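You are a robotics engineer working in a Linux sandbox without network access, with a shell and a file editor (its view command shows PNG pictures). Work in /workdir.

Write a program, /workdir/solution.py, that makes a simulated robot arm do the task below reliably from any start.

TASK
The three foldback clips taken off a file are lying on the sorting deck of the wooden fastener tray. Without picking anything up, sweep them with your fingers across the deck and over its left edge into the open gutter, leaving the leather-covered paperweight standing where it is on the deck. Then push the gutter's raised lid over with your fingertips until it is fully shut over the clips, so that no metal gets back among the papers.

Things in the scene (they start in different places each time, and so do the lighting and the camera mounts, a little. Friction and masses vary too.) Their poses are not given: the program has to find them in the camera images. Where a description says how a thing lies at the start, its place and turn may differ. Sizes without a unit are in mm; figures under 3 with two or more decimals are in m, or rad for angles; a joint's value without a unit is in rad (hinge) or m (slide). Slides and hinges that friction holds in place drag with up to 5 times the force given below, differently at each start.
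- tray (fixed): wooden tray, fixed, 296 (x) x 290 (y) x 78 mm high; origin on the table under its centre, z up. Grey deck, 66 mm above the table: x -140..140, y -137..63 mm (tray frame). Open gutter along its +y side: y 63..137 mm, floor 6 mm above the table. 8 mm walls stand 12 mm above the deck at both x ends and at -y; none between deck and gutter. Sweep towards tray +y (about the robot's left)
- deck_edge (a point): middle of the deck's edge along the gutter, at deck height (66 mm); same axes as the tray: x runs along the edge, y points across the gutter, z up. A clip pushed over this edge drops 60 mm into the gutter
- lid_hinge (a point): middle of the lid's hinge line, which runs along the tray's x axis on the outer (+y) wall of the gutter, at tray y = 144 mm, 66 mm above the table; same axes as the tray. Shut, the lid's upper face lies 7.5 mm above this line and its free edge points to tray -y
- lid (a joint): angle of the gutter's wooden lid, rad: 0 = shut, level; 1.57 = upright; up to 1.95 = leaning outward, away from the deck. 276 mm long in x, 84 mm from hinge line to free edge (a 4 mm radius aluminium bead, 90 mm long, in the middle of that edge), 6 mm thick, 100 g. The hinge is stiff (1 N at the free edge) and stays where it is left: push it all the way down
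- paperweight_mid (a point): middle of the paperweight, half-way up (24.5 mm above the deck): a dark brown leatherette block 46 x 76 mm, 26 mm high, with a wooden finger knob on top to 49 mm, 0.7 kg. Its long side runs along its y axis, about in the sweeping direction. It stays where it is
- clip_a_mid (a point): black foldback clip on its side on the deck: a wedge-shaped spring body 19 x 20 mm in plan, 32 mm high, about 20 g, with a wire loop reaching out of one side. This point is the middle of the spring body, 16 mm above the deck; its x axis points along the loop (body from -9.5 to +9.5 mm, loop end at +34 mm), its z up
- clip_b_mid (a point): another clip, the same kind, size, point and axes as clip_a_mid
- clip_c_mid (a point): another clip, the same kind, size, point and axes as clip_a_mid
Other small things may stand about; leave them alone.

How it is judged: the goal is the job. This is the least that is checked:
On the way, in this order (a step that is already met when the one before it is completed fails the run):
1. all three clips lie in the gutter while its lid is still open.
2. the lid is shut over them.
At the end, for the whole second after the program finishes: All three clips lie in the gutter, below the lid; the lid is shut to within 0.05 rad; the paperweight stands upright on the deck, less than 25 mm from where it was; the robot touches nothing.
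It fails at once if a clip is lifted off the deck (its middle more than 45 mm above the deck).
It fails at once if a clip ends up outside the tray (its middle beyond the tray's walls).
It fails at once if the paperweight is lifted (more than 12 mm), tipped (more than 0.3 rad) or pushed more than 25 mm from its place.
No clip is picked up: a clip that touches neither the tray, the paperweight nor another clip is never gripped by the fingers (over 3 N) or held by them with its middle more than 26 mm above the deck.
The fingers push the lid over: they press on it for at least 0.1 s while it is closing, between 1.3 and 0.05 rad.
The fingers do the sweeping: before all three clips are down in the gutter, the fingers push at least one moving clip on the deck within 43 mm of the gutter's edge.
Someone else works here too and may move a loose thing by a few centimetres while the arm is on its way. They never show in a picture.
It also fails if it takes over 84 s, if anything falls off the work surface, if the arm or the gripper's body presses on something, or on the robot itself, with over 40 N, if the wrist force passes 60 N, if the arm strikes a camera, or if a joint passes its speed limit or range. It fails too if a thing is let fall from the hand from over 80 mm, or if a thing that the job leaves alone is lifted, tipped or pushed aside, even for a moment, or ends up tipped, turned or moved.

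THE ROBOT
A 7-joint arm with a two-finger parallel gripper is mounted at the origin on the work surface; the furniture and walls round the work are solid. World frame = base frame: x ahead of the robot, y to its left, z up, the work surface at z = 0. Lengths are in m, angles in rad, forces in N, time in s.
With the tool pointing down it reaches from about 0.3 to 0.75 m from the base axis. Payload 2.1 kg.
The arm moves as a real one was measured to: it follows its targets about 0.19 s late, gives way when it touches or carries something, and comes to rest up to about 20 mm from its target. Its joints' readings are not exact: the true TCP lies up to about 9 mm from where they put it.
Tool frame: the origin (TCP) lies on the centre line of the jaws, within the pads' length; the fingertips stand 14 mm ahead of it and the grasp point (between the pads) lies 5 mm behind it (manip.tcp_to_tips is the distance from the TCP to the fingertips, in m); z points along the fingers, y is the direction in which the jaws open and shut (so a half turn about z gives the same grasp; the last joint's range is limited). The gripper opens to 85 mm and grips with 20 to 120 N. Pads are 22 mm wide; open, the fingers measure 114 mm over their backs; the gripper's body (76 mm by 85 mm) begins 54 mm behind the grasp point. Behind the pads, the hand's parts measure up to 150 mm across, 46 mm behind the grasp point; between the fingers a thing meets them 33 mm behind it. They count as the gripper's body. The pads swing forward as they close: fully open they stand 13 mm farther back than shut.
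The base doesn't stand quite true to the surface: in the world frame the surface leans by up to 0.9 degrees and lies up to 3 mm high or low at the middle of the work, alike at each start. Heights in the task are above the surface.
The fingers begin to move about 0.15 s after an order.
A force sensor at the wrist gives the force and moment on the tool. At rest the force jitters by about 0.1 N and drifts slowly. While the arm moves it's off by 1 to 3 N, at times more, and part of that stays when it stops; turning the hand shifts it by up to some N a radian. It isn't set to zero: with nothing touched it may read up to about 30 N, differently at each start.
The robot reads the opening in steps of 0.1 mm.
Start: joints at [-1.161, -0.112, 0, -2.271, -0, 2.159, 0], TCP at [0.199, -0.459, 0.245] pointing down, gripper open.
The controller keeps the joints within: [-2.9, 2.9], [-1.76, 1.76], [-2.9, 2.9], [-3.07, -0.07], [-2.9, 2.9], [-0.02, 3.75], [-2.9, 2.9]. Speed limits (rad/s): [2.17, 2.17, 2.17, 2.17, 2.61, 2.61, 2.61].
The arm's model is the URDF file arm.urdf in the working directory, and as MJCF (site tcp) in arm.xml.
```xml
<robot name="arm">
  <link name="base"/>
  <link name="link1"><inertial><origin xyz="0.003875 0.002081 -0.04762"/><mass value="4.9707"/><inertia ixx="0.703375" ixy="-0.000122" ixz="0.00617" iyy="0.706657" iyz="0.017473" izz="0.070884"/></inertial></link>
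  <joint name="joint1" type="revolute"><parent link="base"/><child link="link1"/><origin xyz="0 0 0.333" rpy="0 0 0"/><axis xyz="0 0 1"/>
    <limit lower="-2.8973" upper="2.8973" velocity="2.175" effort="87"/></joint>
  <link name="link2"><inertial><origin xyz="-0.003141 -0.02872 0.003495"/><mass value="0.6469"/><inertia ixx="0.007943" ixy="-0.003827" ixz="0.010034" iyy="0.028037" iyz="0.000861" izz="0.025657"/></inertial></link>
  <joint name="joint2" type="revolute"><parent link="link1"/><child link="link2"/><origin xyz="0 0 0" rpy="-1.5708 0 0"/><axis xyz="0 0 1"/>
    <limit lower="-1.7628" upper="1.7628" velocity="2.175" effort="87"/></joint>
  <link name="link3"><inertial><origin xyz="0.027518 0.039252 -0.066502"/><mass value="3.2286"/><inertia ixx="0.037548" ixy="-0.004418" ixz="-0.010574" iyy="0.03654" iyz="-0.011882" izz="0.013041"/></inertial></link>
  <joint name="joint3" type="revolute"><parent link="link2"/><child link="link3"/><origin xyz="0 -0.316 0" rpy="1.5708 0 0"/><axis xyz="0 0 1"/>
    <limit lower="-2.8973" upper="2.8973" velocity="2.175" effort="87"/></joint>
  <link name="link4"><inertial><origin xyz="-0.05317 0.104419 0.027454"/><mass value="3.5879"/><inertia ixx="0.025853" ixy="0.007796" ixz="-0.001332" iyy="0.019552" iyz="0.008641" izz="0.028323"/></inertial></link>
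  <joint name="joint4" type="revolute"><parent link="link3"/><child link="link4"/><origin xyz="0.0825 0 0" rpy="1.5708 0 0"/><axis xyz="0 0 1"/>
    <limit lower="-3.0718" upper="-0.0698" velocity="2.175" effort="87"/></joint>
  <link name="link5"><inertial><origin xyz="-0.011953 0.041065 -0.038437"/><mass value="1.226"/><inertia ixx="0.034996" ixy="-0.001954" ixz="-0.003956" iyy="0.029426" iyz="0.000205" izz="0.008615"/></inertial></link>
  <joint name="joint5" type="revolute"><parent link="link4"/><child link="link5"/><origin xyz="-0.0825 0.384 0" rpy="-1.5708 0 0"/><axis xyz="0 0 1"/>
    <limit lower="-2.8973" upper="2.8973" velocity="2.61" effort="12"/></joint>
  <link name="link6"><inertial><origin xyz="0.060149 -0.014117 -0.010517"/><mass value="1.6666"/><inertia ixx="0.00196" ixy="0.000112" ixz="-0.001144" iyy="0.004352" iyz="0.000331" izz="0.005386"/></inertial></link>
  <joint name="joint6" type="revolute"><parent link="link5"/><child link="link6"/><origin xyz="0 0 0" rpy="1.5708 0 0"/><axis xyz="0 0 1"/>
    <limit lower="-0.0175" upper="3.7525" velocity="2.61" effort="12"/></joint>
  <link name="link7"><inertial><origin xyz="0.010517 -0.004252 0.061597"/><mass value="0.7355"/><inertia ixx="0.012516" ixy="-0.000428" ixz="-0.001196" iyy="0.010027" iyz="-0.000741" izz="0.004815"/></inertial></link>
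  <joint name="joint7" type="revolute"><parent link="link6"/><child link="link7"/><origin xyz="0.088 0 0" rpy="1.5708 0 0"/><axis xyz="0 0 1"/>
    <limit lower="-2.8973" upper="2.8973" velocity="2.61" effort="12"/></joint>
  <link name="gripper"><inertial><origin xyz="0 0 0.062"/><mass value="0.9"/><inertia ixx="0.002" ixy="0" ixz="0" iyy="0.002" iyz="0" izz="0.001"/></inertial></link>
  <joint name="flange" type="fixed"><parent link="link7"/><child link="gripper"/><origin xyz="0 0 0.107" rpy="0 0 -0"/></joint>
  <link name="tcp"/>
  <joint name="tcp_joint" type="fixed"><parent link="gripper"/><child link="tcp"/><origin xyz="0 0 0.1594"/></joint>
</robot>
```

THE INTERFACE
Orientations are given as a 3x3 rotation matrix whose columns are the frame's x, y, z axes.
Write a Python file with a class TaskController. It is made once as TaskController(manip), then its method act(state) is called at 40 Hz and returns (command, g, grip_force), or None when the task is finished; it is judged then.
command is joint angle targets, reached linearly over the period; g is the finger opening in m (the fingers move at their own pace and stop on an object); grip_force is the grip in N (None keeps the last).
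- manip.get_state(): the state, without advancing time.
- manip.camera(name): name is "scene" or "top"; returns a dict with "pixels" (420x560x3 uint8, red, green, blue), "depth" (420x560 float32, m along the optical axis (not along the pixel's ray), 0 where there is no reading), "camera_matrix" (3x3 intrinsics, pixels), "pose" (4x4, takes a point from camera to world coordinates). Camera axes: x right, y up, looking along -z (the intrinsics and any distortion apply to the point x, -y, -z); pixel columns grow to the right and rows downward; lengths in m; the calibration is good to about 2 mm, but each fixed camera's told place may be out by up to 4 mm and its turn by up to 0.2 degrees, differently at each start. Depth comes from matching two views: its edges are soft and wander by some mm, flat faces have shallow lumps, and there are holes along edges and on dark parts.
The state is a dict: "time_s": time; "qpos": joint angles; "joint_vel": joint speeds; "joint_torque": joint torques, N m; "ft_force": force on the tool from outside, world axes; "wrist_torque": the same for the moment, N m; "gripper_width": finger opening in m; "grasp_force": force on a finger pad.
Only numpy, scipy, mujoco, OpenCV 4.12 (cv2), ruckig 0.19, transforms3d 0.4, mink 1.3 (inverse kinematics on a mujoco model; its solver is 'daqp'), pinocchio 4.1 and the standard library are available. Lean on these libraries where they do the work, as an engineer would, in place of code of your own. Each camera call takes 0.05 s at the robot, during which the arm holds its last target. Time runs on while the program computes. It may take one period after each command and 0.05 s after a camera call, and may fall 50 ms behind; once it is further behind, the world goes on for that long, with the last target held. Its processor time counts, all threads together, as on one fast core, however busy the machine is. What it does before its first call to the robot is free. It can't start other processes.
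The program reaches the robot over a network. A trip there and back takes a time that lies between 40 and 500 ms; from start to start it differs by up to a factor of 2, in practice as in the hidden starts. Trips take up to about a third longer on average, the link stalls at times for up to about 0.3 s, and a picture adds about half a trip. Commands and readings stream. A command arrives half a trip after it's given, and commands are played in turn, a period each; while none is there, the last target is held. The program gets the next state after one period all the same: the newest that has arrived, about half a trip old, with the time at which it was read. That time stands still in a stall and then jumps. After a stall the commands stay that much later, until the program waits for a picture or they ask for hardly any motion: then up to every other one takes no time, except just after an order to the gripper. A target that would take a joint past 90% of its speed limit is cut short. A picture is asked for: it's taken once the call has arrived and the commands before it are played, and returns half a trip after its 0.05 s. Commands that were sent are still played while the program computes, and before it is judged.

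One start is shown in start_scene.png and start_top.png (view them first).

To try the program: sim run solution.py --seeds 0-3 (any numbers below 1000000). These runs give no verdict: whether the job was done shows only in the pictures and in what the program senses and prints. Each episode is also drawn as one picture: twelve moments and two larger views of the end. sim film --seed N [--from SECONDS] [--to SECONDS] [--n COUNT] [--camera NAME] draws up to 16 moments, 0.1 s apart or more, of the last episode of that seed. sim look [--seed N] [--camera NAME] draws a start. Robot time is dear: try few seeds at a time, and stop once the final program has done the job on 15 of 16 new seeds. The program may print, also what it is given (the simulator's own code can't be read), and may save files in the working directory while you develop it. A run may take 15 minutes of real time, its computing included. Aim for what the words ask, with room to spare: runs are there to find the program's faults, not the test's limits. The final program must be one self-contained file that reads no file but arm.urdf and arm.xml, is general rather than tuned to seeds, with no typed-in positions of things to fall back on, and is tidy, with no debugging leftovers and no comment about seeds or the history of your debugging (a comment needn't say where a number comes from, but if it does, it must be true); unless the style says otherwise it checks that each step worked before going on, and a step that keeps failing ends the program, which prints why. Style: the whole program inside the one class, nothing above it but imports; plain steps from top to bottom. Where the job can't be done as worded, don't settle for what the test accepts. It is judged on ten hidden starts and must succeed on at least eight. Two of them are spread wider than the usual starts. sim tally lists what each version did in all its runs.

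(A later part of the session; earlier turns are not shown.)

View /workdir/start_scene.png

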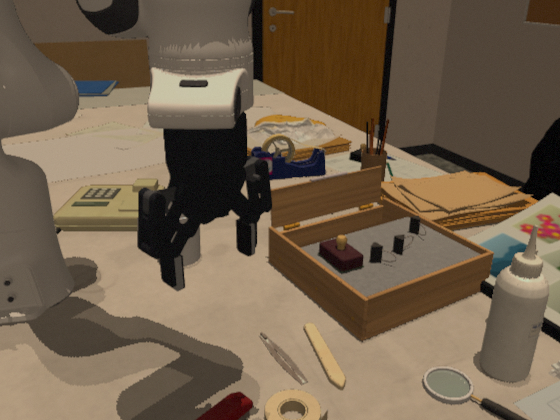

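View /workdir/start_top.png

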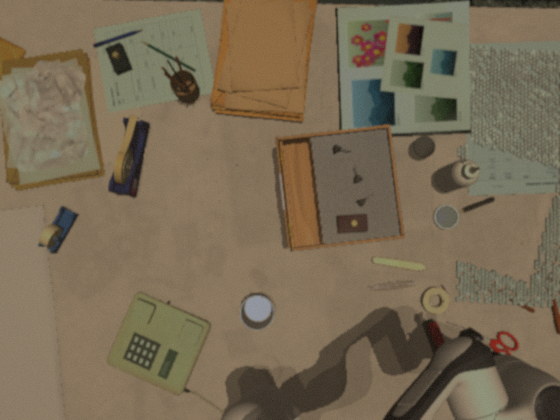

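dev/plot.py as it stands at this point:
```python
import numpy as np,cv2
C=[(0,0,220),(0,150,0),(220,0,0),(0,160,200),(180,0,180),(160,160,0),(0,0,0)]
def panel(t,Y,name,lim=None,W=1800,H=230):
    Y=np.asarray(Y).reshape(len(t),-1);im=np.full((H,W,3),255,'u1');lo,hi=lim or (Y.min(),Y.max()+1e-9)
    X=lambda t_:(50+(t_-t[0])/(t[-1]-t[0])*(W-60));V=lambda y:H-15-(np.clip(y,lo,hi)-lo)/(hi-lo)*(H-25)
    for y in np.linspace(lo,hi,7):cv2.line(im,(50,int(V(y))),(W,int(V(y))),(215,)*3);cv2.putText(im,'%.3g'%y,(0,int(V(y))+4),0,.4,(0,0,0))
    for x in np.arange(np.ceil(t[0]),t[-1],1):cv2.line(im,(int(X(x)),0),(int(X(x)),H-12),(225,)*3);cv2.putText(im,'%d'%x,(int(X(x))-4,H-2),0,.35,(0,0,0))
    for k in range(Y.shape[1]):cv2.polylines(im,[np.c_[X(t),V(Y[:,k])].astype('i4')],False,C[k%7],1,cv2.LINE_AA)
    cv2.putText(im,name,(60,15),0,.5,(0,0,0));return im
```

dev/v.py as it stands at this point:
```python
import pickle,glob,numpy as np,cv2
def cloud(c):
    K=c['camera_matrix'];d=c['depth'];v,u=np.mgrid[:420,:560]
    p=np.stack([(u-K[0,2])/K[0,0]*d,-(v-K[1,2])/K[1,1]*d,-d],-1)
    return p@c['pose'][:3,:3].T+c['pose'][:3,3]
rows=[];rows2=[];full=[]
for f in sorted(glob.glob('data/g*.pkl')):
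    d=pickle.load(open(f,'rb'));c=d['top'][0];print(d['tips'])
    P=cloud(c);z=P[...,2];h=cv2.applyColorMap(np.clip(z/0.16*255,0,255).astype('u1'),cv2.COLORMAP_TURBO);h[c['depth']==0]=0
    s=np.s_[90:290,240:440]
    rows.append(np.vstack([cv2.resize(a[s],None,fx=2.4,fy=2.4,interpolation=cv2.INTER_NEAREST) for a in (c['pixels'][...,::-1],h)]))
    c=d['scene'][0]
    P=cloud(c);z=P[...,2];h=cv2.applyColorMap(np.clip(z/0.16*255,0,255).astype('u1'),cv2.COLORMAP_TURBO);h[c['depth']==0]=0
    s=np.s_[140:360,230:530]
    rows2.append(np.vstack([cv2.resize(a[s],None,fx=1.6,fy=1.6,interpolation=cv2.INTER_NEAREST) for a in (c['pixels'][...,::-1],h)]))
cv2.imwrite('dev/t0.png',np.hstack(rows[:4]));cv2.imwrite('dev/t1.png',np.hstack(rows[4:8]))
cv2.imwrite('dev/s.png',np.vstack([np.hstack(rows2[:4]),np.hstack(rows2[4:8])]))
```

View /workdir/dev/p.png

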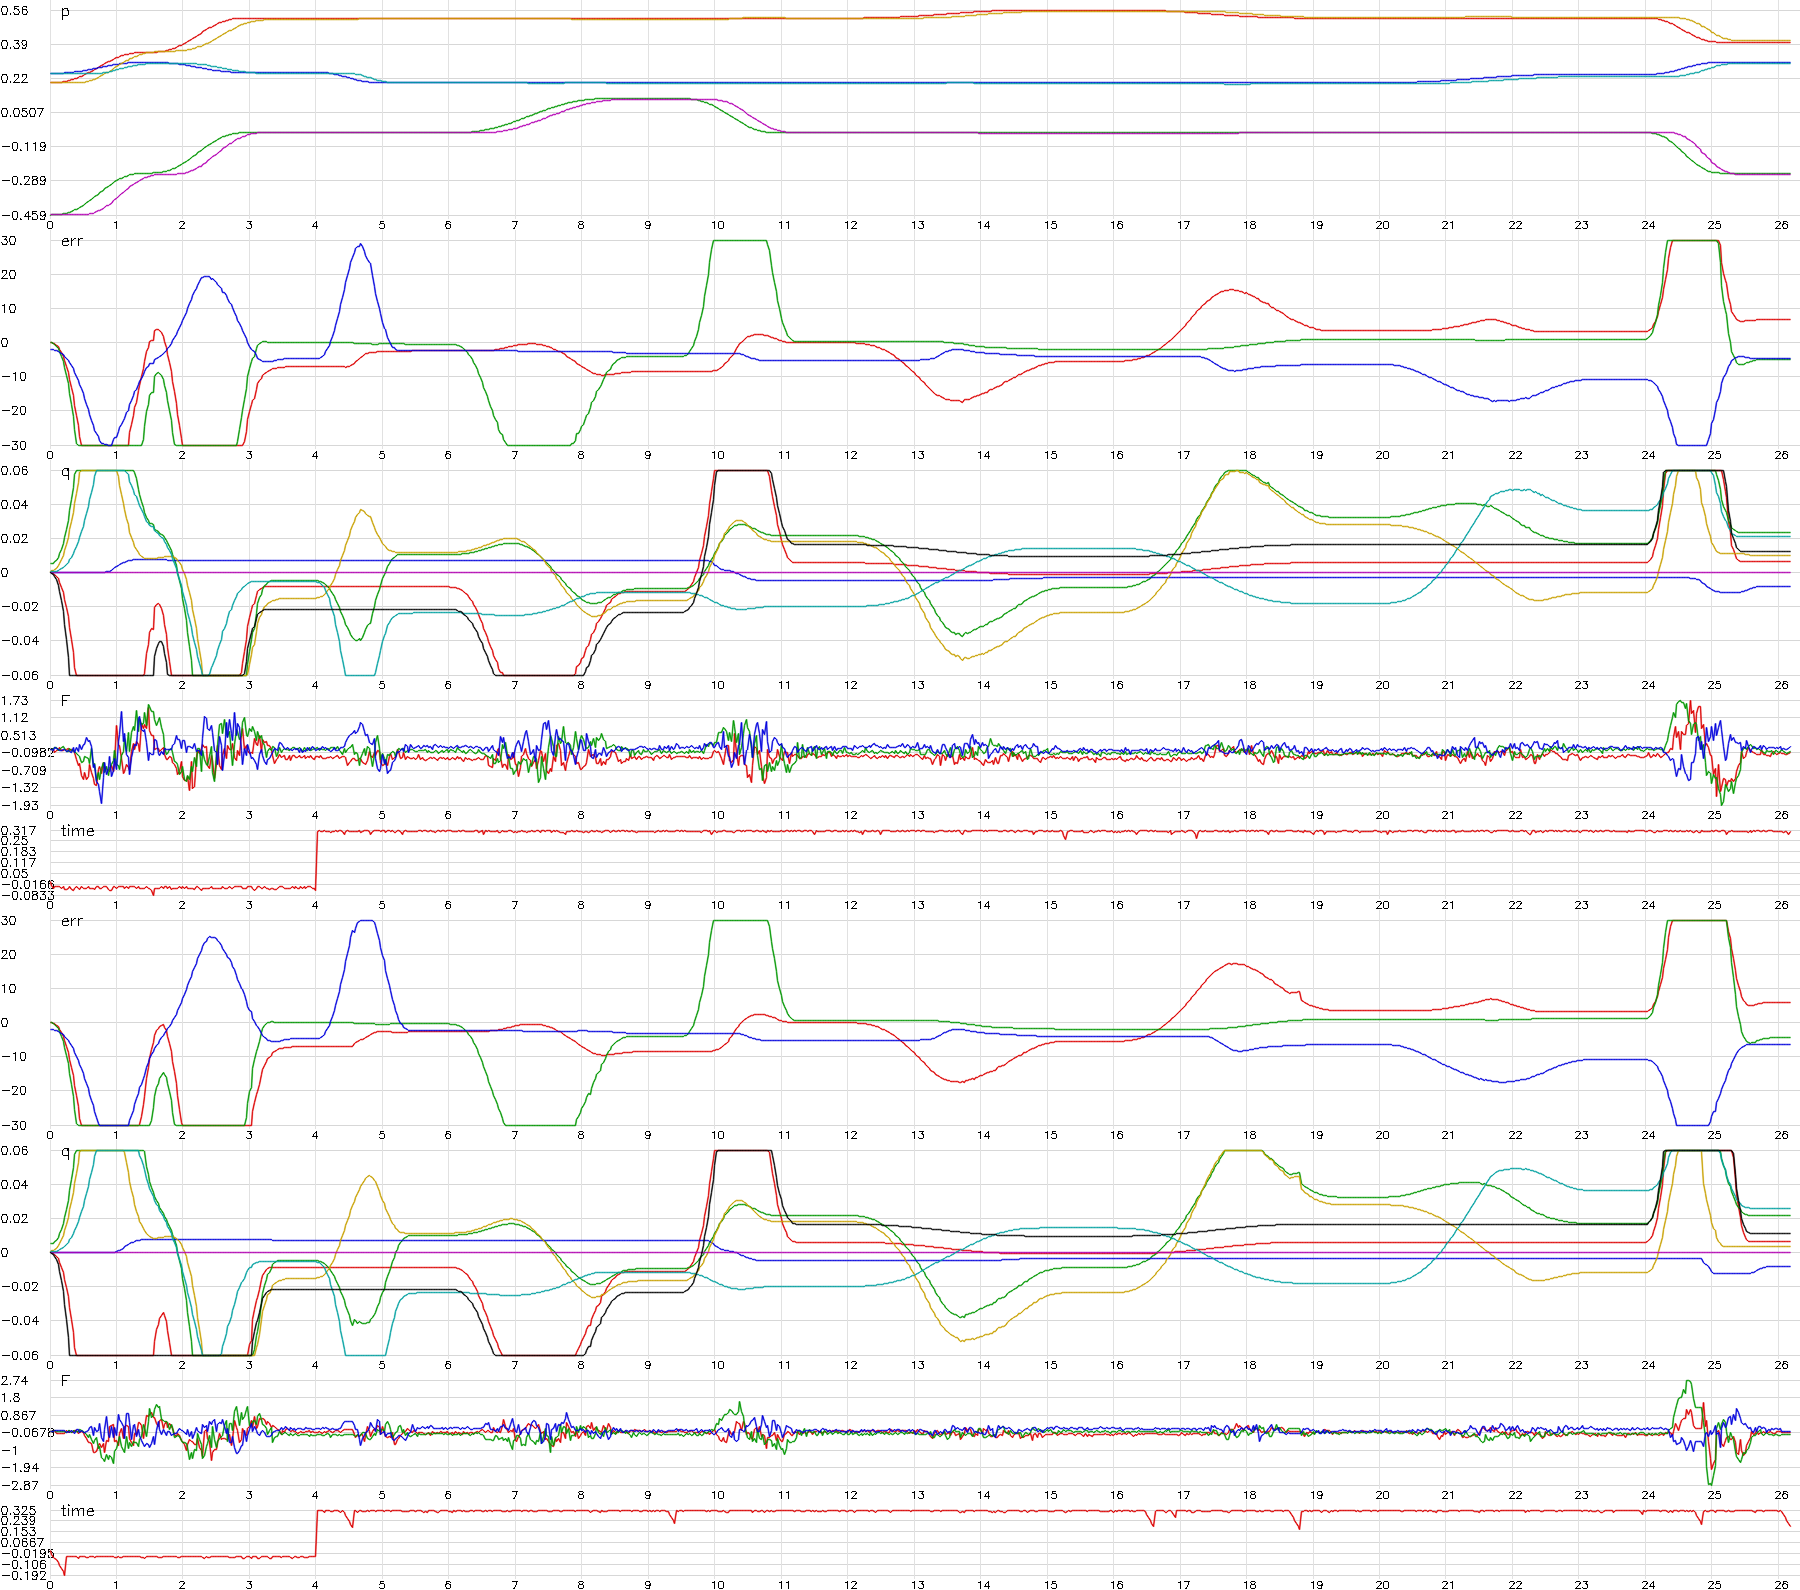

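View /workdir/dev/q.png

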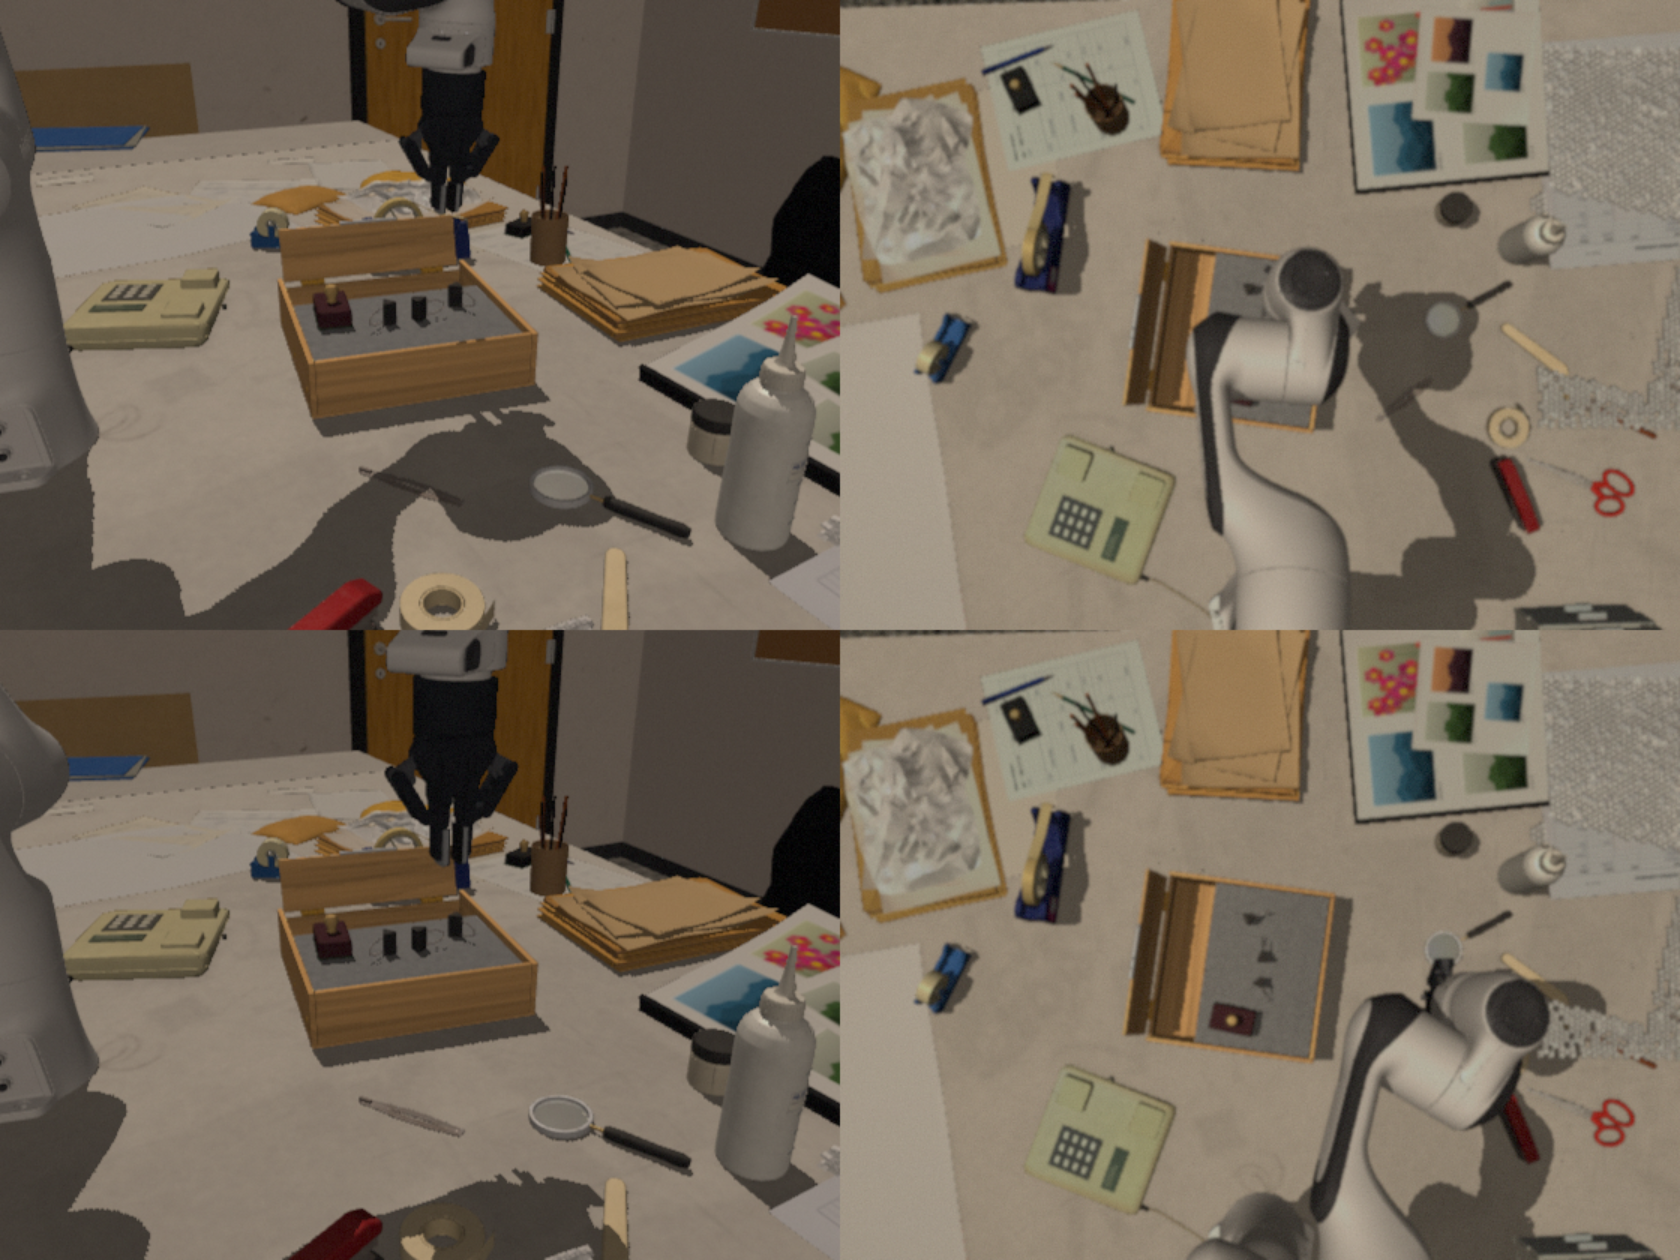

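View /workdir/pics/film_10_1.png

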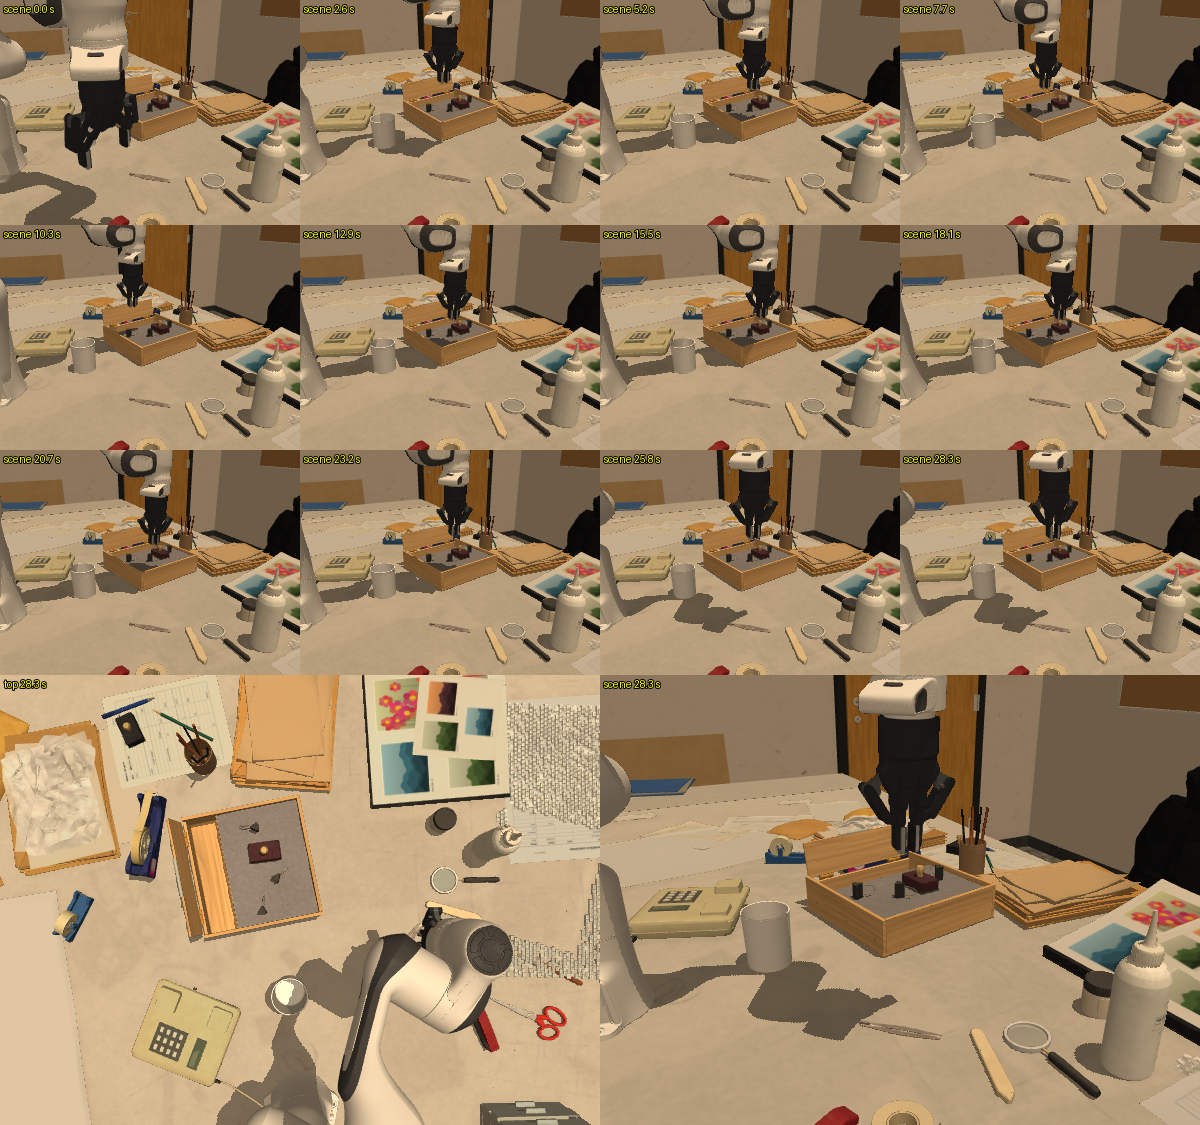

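```bash
cd /workdir; cat > dev/ident.py <<'E'
import pickle,glob,numpy as np,mujoco,cv2
from plot import panel
np.set_printoptions(precision=3,suppress=True,linewidth=160)
m=mujoco.MjModel.from_xml_path('arm.xml');d=mujoco.MjData(m)
L,_=pickle.load(open(sorted(glob.glob('data/track*'))[-2],'rb'));g=lambda n:np.array([l[n] for l in L])
t=g('time_s');q=g('qpos');v=g('joint_vel');tau=g('joint_torque');cmd=g('cmd');n=len(t)
G=[];Js=[];Ms=[]
for i in range(n):
    d.qpos[:]=q[i];d.qvel[:]=v[i];mujoco.mj_forward(m,d);G.append(d.qfrc_bias.copy());J=np.zeros((6,7));mujoco.mj_jacSite(m,d,J[:3],J[3:],0);Js.append(J)
G=np.array(G);u=tau-G
tt=np.arange(n)/40
cv2.imwrite('dev/p.png',np.vstack([panel(tt,u[:,j],'u%d'%j,H=130) for j in range(7)]+[panel(tt,v,'v',(-.2,.2))]))
off=np.median((t-tt)[200:])
for flange in (0,0.1594):
 for dl in np.arange(0.0,0.2,0.025):
  A=[];b=[]
  for i in range(200,n):
    c=np.array([np.interp(t[i]-off-dl,tt,cmd[:,j]) for j in range(7)]);e=c-q[i];J=Js[i].copy()
    r=np.array([0,0,flange]);J[:3]+=np.cross(J[3:].T,r).T
    A.append(np.c_[np.diag(e),-np.diag(v[i]),J[:3].T@J[:3]@e,J[3:].T@J[3:]@e,-J[:3].T@J[:3]@v[i],-J[3:].T@J[3:]@v[i],np.eye(7)]);b.append(u[i])
  A=np.vstack(A);b=np.concatenate(b);x=np.linalg.lstsq(A,b,rcond=None)[0];print(flange,'%.3f'%dl,np.std(A@x-b).round(3),x)
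E
python dev/ident.py
```

View /workdir/dev/p.png

```text
0 0.000 0.294 [  10.447   36.146   66.63    30.31  1293.621   24.681    9.364    2.998    8.473   -5.503    9.566   -8.088    4.654    1.98    87.788    2.714   16.725
   -0.387    0.546   -1.056    0.517    0.576   -0.022    0.21    -0.13 ]
0 0.025 0.274 [  11.914   38.53    67.977   30.976 1222.152   25.24    10.968    3.265    9.07    -4.112   10.187   -8.144    4.699    2.265  102.211    2.398   18.72
   -0.541    0.544   -0.992    0.513    0.544   -0.025    0.199   -0.125]
0 0.050 0.252 [  13.758   40.959   69.571   31.316 1142.713   25.74    12.777    3.566    9.593   -2.768   10.682   -8.227    4.741    2.536  119.94     2.071   20.866
   -0.649    0.54    -0.919    0.507    0.502   -0.029    0.186   -0.119]
0 0.075 0.229 [  16.133   43.366   71.383   31.25  1057.326   26.159   14.717    3.91    10.007   -1.561   11.035   -8.328    4.789    2.762  141.554    1.768   23.066
   -0.689    0.536   -0.835    0.5      0.449   -0.032    0.171   -0.112]
0 0.100 0.204 [ 19.242  45.673  73.321  30.727 974.226  26.465  16.645   4.299  10.276  -0.611  11.245  -8.43    4.849   2.899 167.38    1.549  25.109  -0.646   0.53
  -0.739   0.492   0.383  -0.036   0.152  -0.105]
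0 0.125 0.18 [ 23.279  47.797  75.244  29.752 907.204  26.62   18.361   4.715  10.363  -0.05   11.328  -8.5     4.915   2.904 197.118   1.489  26.639  -0.511   0.522
  -0.633   0.481   0.303  -0.038   0.129  -0.098]
0 0.150 0.161 [ 28.22   49.662  77.012  28.419 868.34   26.604  19.664   5.084  10.243   0.014  11.314  -8.501   4.971   2.753 229.333   1.646  27.139  -0.302   0.511
  -0.521   0.468   0.213  -0.041   0.103  -0.093]
0 0.175 0.154 [ 33.438  51.216  78.636  26.913 850.189  26.46   20.467   5.247   9.903  -0.456  11.218  -8.427   4.981   2.454 261.06    1.987  26.01   -0.06    0.499
  -0.412   0.454   0.122  -0.042   0.075  -0.088]
0.1594 0.000 0.285 [    7.655    31.001    60.011    32.209 -2025.258    25.297     8.415     2.208     7.422    -2.116     9.139    -4.373     3.889     1.787   100.051
     5.402    19.69      0.028     0.528    -1.062     0.51      0.574    -0.055     0.199    -0.121]
0.1594 0.025 0.264 [    8.813    32.534    60.145    32.986 -1960.69     25.85      9.672     2.423     7.9      -0.688     9.573    -4.226     3.773     2.003   116.697
     5.537    22.045    -0.071     0.523    -0.998     0.504     0.541    -0.054     0.187    -0.115]
0.1594 0.050 0.24 [   10.324    33.888    60.199    33.433 -1868.23     26.333    10.989     2.676     8.288     0.699     9.821    -4.082     3.619     2.186   137.505
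     5.791    24.663    -0.102     0.516    -0.924     0.497     0.497    -0.052     0.172    -0.108]
0.1594 0.075 0.213 [   12.365    34.93     60.039    33.451 -1729.395    26.712    12.238     2.981     8.55      1.966     9.851    -3.927     3.431     2.299   163.592
     6.241    27.506    -0.038     0.506    -0.838     0.487     0.44     -0.05      0.154    -0.101]
0.1594 0.100 0.183 [   15.211    35.506    59.464    32.944 -1516.095    26.941    13.215     3.355     8.651     3.012     9.644    -3.734     3.215     2.3     196.182
     6.998    30.451     0.146     0.493    -0.735     0.474     0.364    -0.046     0.13     -0.093]
0.1594 0.125 0.15 [   19.235    35.459    58.214    31.844 -1192.506    26.957    13.655     3.809     8.57      3.727     9.203    -3.452     2.976     2.154   236.355
     8.199    33.229     0.466     0.476    -0.613     0.457     0.266    -0.039     0.1      -0.086]
0.1594 0.150 0.112 [  24.792   34.684   56.072   30.137 -726.143   26.7     13.306    4.318    8.306    4.005    8.565   -3.017    2.721    1.852  284.453    9.966   35.341
    0.91     0.454   -0.472    0.436    0.144   -0.028    0.061   -0.079]
0.1594 0.175 0.072 [  31.865   33.208   53.069   27.911 -115.278   26.16    12.07     4.766    7.895    3.78     7.796   -2.384    2.457    1.43   338.942   12.3     35.995
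    1.427    0.427   -0.315    0.411    0.001   -0.015    0.014   -0.073]
```

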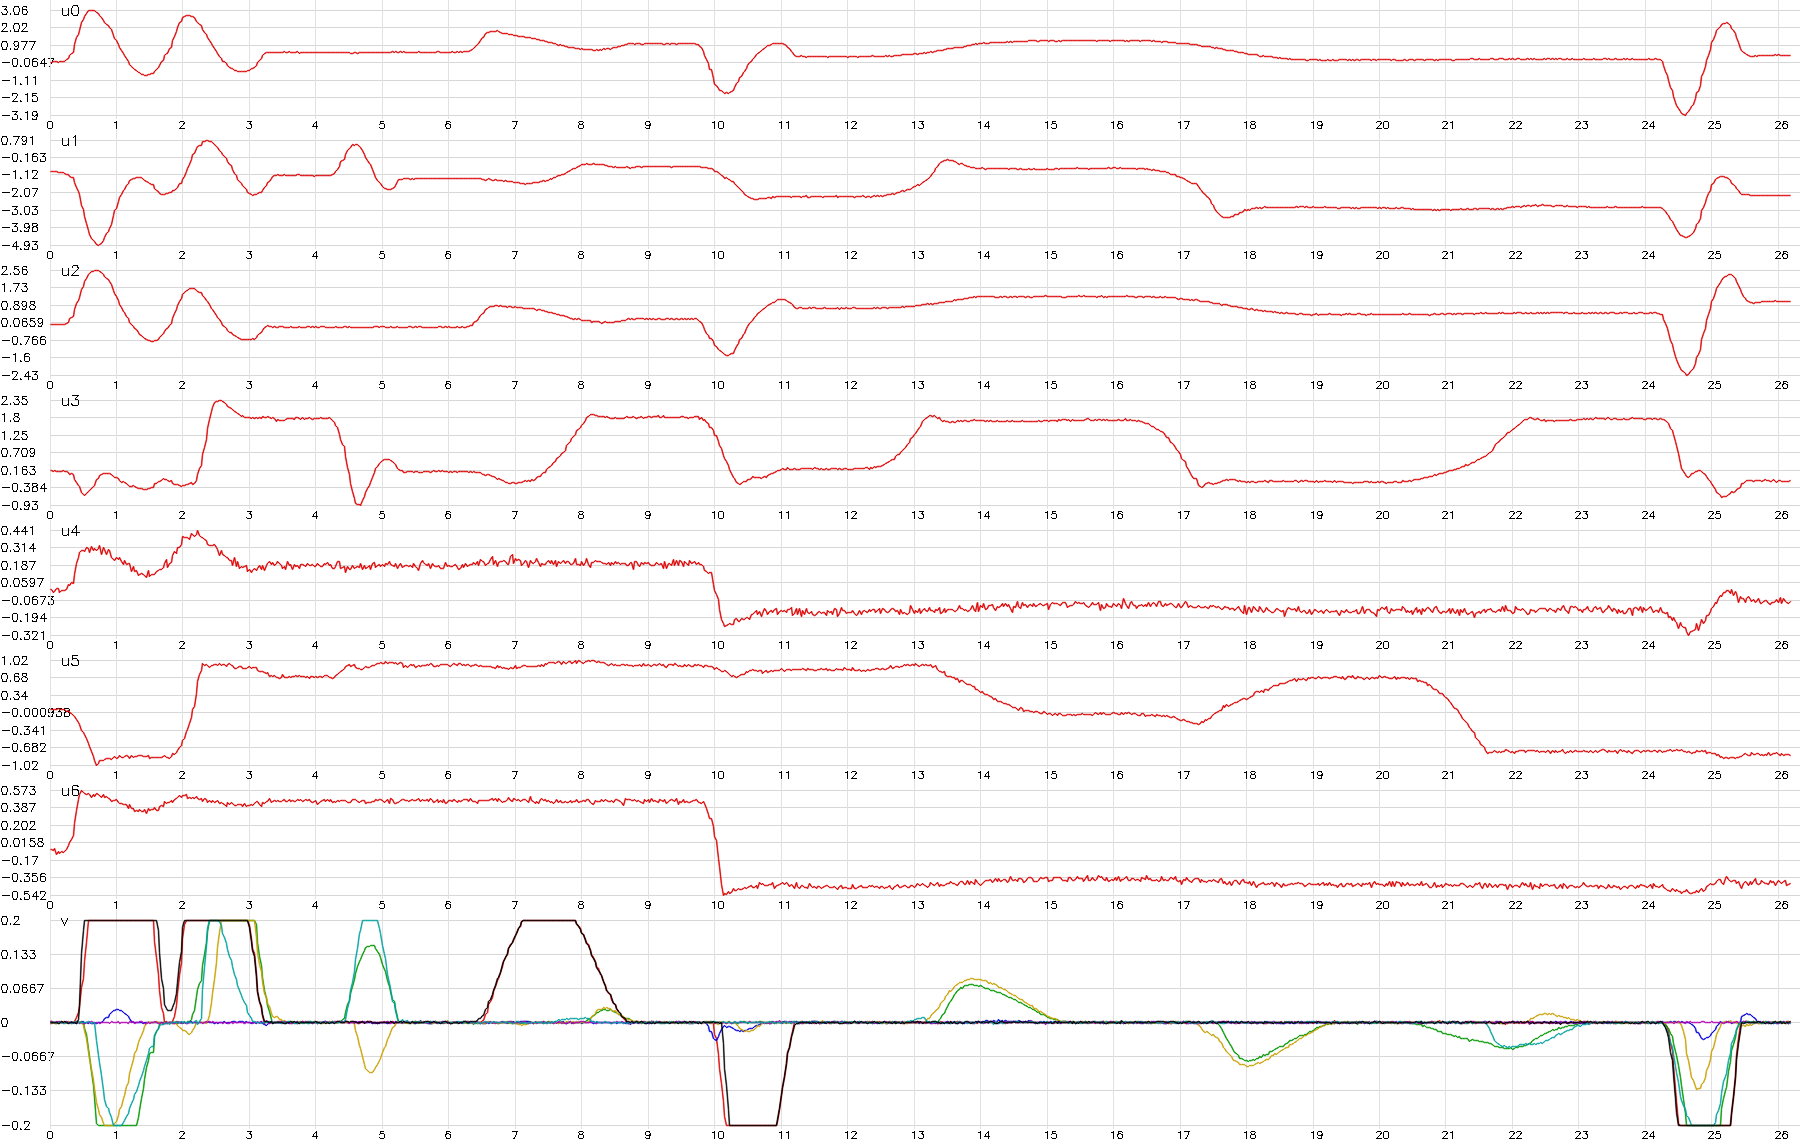

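```bash
cd /workdir; sed -i 's/for flange in (0,0.1594)/for flange in (0.1594,)/; s/np.arange(0.0,0.2,0.025)/np.arange(0.19,0.25,0.01)/' dev/ident.py; cat >> dev/ident.py <<'E'
from scipy.ndimage import gaussian_filter1d as gf
Kq=np.array([40,30,50,25,35,25,10.]);Dq=np.array([4,6,5,5,3,2,1.]);Kx=np.array([400]*3+[15]*3);Dx=np.array([37]*3+[2]*3)
for dl in np.arange(.17,.25,.01):
  R=[]
  for i in range(200,n):
    c=np.array([np.interp(t[i]-off-dl,tt,cmd[:,j]) for j in range(7)]);e=c-q[i];J=Js[i].copy();J[:3]+=np.cross(J[3:].T,[0,0,.1594]).T
    R.append(u[i]-(Kq*e-Dq*v[i]+J.T@(Kx*(J@e)-Dx*(J@v[i]))))
  print(dl,np.mean(R,0),np.std(R,0))
tu,iu=np.unique(t,return_index=True);vv=np.array([np.interp(np.arange(0,t[-1],.025),tu,v[iu,j]) for j in range(7)]).T;aa=np.gradient(gf(vv,1.5,axis=0),.025,axis=0)
a=np.array([np.interp(t,np.arange(0,t[-1],.025),aa[:,j]) for j in range(7)]).T
r=[]
for i in range(n):
    d.qpos[:]=q[i];d.qvel[:]=0;mujoco.mj_forward(m,d);o=np.zeros(7);mujoco.mj_mulM(m,d,o,a[i]);r.append(u[i]-o)
r=np.array(r)
for j in range(7):
    for s in(1,-1):
        for lo,hi in((.008,.05),(.05,.2),(.2,2)):
            k=(s*v[:,j]>lo)&(s*v[:,j]<hi);print(j,s,lo,k.sum(),r[k,j].mean().round(2) if k.any() else None,r[k,j].std().round(2) if k.any() else None,end=' | ')
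    print()
E
python dev/ident.py
```

```text
0.1594 0.190 0.053 [ 36.407  32.117  51.084  26.453 286.855  25.744  11.001   4.903   7.607   3.355   7.308  -1.924   2.29    1.155 372.175  13.849  35.178   1.724   0.41
  -0.22    0.395  -0.087  -0.006  -0.016  -0.07 ]
0.1594 0.200 0.047 [ 39.51   31.299  49.769  25.405 569.858  25.441  10.18    4.932   7.409   3.046   6.97   -1.59    2.181   0.974 394.819  14.932  34.15    1.915   0.398
  -0.156   0.384  -0.148   0.001  -0.036  -0.068]
0.1594 0.210 0.051 [ 42.251  30.548  48.61   24.43  826.039  25.158   9.383   4.855   7.212   2.584   6.64   -1.268   2.061   0.806 415.235  15.927  32.452   2.073   0.386
  -0.099   0.374  -0.202   0.006  -0.055  -0.067]
0.1594 0.220 0.063 [  44.665   29.838   47.654   23.485 1062.601   24.9      8.618    4.693    7.02     2.13     6.309   -0.954    1.933    0.654  434.096   16.842   30.201
    2.199    0.375   -0.046    0.365   -0.253    0.012   -0.072   -0.066]
0.1594 0.230 0.079 [  46.646   29.195   46.944   22.59  1268.397   24.681    7.925    4.443    6.834    1.609    5.976   -0.674    1.798    0.521  450.909   17.645   27.42
    2.301    0.365   -0.       0.356   -0.298    0.016   -0.087   -0.065]
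0.1594 0.240 0.096 [  48.014   28.695   46.525   21.816 1424.216   24.523    7.372    4.101    6.652    1.057    5.645   -0.439    1.645    0.407  464.308   18.264   24.051
    2.359    0.357    0.036    0.349   -0.334    0.02    -0.099   -0.064]
0.17 [ 0.499 -0.106  0.437 -0.174  0.001 -0.031 -0.063] [0.661 0.199 0.368 0.106 0.035 0.037 0.041]
0.18000000000000002 [ 0.467 -0.121  0.414 -0.167 -0.001 -0.033 -0.065] [0.461 0.152 0.224 0.088 0.026 0.031 0.029]
0.19000000000000003 [ 0.436 -0.135  0.391 -0.161 -0.003 -0.035 -0.067] [0.263 0.109 0.098 0.076 0.019 0.026 0.02 ]
0.20000000000000004 [ 0.405 -0.15   0.368 -0.155 -0.005 -0.037 -0.07 ] [0.085 0.077 0.11  0.074 0.017 0.022 0.019]
0.21000000000000005 [ 0.373 -0.164  0.346 -0.148 -0.007 -0.039 -0.072] [0.162 0.072 0.241 0.081 0.022 0.022 0.027]
0.22000000000000006 [ 0.342 -0.178  0.323 -0.142 -0.009 -0.041 -0.074] [0.355 0.098 0.384 0.097 0.03  0.024 0.039]
0.23000000000000007 [ 0.311 -0.192  0.3   -0.136 -0.011 -0.043 -0.076] [0.554 0.139 0.529 0.117 0.039 0.029 0.052]
0.24000000000000007 [ 0.28  -0.207  0.277 -0.129 -0.013 -0.045 -0.078] [0.753 0.185 0.675 0.14  0.05  0.035 0.066]
0 1 0.008 22 1.06 0.17 | 0 1 0.05 59 1.1 0.1 | 0 1 0.2 109 0.94 0.14 | 0 -1 0.008 9 -0.26 0.03 | 0 -1 0.05 21 -0.3 0.06 | 0 -1 0.2 62 -0.22 0.07 | 
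1 1 0.008 69 -0.68 0.05 | 1 1 0.05 72 -0.69 0.03 | 1 1 0.2 28 -0.62 0.03 | 1 -1 0.008 126 -2.91 0.08 | 1 -1 0.05 62 -2.88 0.15 | 1 -1 0.2 45 -2.8 0.11 | 
2 1 0.008 24 0.97 0.09 | 2 1 0.05 0 None None | 2 1 0.2 0 None None | 2 -1 0.008 38 -0.1 0.04 | 2 -1 0.05 0 None None | 2 -1 0.2 0 None None | 
3 1 0.008 86 1.76 0.05 | 3 1 0.05 54 1.72 0.05 | 3 1 0.2 21 1.77 0.02 | 3 -1 0.008 82 -0.2 0.05 | 3 -1 0.05 91 -0.23 0.08 | 3 -1 0.2 6 -0.35 0.01 | 
4 1 0.008 0 None None | 4 1 0.05 0 None None | 4 1 0.2 0 None None | 4 -1 0.008 0 None None | 4 -1 0.05 0 None None | 4 -1 0.2 0 None None | 
5 1 0.008 18 0.92 0.03 | 5 1 0.05 34 0.9 0.03 | 5 1 0.2 15 0.88 0.04 | 5 -1 0.008 68 -0.77 0.05 | 5 -1 0.05 47 -0.85 0.07 | 5 -1 0.2 20 -0.84 0.06 | 
6 1 0.008 26 0.45 0.02 | 6 1 0.05 59 0.46 0.02 | 6 1 0.2 113 0.45 0.02 | 6 -1 0.008 9 -0.46 0.02 | 6 -1 0.05 19 -0.45 0.01 | 6 -1 0.2 61 -0.46 0.02 |
```

```bash
cd /workdir; cat > dev/push.py <<'E'
import mujoco,numpy as np,sys
from multiprocessing import Pool
def model(gap,mode,mu,muf,h):
    V=' '.join('%g %g %g'%(x,y*s,z) for x,y in((-.0095,.01),(.0095,.002)) for s in(1,-1) for z in(-.016,.016))
    pts=[(.0095,.006),(.022,.011),(.034,.006),(.034,-.006),(.022,-.011),(.0095,-.006)]
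    loop=''.join(f'<geom type="capsule" size=".0009" mass=".0004" fromto="{a[0]} 0 {a[1]} {b[0]} 0 {b[1]}"/>' for a,b in zip(pts,pts[1:]))
    t=.0036
    if mode=='A':f=''.join(f'<geom type="box" size="{t} .011 .019" pos="{s*(gap/2+t)} 0 .019" friction="{muf}" priority="1"/>' for s in(1,-1))
    else:f=f'<geom type="box" size=".011 .007 .019" pos="0 0 .019" friction="{muf}" priority="1"/>'
    return mujoco.MjModel.from_xml_string(f'''<mujoco><option timestep=".002" cone="elliptic" impratio="5" integrator="implicitfast"/><default><geom friction="{mu}" solref=".006 1"/></default><asset><mesh name="w" vertex="{V}"/></asset><worldbody>
<geom type="box" size=".14 .1 .03" pos="0 -.037 -.03"/><geom type="plane" size="1 1 1" pos="0 0 -.06"/>
<body pos="0 0 .016"><freejoint/><geom type="mesh" mesh="w" mass=".018"/>{loop}</body>
<body pos="0 0 {h}"><joint type="slide" axis="1 0 0" armature="100"/><joint type="slide" axis="0 1 0" armature="100"/>{f}</body></worldbody></mujoco>''')
def trial(a):
    gap,mode,off,h,v,seed=a;r=np.random.default_rng(seed);m=model(gap,mode,r.uniform(.25,.8),r.uniform(.6,1.1),h);d=mujoco.MjData(m);th=r.uniform(0,6.283)
    d.qpos[1]=-.04;d.qpos[3:7]=[np.cos(th/2),0,0,np.sin(th/2)];d.qpos[7]=off;d.qpos[8]=-.092;zm=0
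    while d.qpos[8]<.08:
        d.qvel[6:8]=[0,v];mujoco.mj_step(m,d,2);zm=max(zm,d.qpos[2])
    for _ in range(100):d.qvel[6:8]=0;mujoco.mj_step(m,d,2)
    return d.qpos[2]<-.02,zm
with Pool(4) as p:
  for mode,gap,h,v in[('B',0,.004,.06),('A',0,.004,.06),('A',.008,.004,.06),('A',.011,.004,.06),('A',.014,.004,.06),('A',.017,.004,.06),('A',.012,.008,.06),('A',.012,.002,.06),('A',.012,.004,.1)]:
    s=''
    for off in(0,.003,.006,.009,.012):
        R=np.array(p.map(trial,[(gap,mode,off,h,v,k) for k in range(60)]));s+=' %.2f(%.0f)'%(R[:,0].mean(),R[:,1].max()*1e3)
    print(mode,gap,h,v,s,flush=True)
E
time python dev/push.py
```

```bash
cd /workdir; cat > dev/v3.py <<'E'
import pickle,glob,numpy as np,cv2
exec(open('dev/v.py').read().split('rows=[]')[0])
out=[]
for f in sorted(glob.glob('data/g*.pkl')):
    d=pickle.load(open(f,'rb'));c=d['top'][0];P=cloud(c)
    m=((abs(P[...,2]-.072)<.025)&(P[...,0]<.8)&(abs(P[...,1])<.4)).astype('u1');m=cv2.morphologyEx(m,cv2.MORPH_CLOSE,np.ones((3,3)));m=cv2.morphologyEx(m,cv2.MORPH_OPEN,np.ones((35,35)))
    v,u=np.nonzero(m);v,u=int(v.mean()),int(u.mean())
    im=np.mean([c['pixels'] for c in d['top']],0)[v-62:v+62,u-72:u+48]
    print(np.median(im[40:80,85:100],(0,1)),im.reshape(-1,3).min(0),np.std(d['top'][0]['pixels'].astype(float)-d['top'][1]['pixels']),np.median(P[m>0],0), np.std((d['top'][0]['depth']-d['top'][1]['depth'])[(m>0)&(d['top'][0]['depth']>0)&(d['top'][1]['depth']>0)]))
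    td=(abs(P[...,0]-.62)<.1)&(abs(P[...,1]-.38)<.03)&(c['depth']>0);print('  tape',np.sort(P[td][:,2])[-10:].mean())
    out.append(cv2.resize(np.clip(im[...,::-1]*1.6,0,255).astype('u1'),None,fx=4,fy=4,interpolation=cv2.INTER_CUBIC))
cv2.imwrite('dev/h.png',np.vstack([np.hstack(out[:4]),np.hstack(out[4:])]))
E
python dev/v3.py
```

View /workdir/dev/h.png

```text
B 0 0.004 0.06  0.98(17) 0.95(17) 0.82(17) 0.37(17) 0.03(17)
A 0 0.004 0.06  0.97(17) 0.75(16) 0.37(16) 0.08(17) 0.00(17)
A 0.008 0.004 0.06  1.00(17) 0.98(16) 0.87(17) 0.52(17) 0.08(17)
A 0.011 0.004 0.06  0.98(16) 0.98(16) 0.93(17) 0.78(16) 0.20(17)
A 0.014 0.004 0.06  1.00(16) 0.98(16) 0.97(17) 0.90(16) 0.48(17)
A 0.017 0.004 0.06  1.00(16) 1.00(16) 1.00(16) 0.97(16) 0.77(16)
A 0.012 0.008 0.06  1.00(17) 0.98(17) 0.95(17) 0.90(17) 0.40(17)
A 0.012 0.002 0.06  1.00(16) 0.98(16) 0.93(17) 0.83(16) 0.27(17)
A 0.012 0.004 0.1  1.00(17) 0.98(17) 0.97(17) 0.83(17) 0.28(17)

real	0m23.319s
user	1m22.545s
sys	0m0.318s
```

```text
[97.66666667 92.33333333 84.        ] [28.         12.66666667 14.33333333] 3.093489013682006 [ 0.47827139 -0.02409844  0.07038365] 0.0046133786
  tape 0.12493597941669574
[102.33333333 101.          92.66666667] [29.33333333 23.         21.33333333] 3.0718399903415143 [ 0.52094069 -0.20624141  0.07026515] 0.004356443
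  tape 0.11995279050193237
[111.66666667 107.         104.33333333] [31.33333333 19.66666667 18.        ] 3.090661438880545 [ 0.51605603 -0.21670813  0.07138292] 0.0044821366
  tape 0.11811673110519008
[97.66666667 87.66666667 78.        ] [30.66666667 16.         13.        ] 3.121624243826046 [0.58211364 0.07104139 0.06619706] 0.0044490527
  tape 0.11854817857061087
[118.         108.          97.66666667] [37.66666667 20.66666667 11.        ] 3.130030176801322 [ 0.5273046  -0.10139137  0.06668283] 0.0044945776
  tape 0.11714295943997763
[120. 118. 109.] [42.         22.66666667 12.        ] 3.0931585142733535 [ 0.53651857 -0.14274601  0.06839075] 0.004410323
  tape 0.11670825806531142
[101.16666667  98.33333333  92.        ] [40.33333333 34.         27.        ] 3.1710198711089053 [ 0.51945993 -0.13277006  0.0705518 ] 0.004513366
  tape 0.11894381416197582
[101.66666667  95.66666667  92.        ] [33.33333333 20.         10.33333333] 3.269293271376564 [ 0.5572693  -0.00156693  0.07249516] 0.004713046
  tape 0.12548127589611774
```

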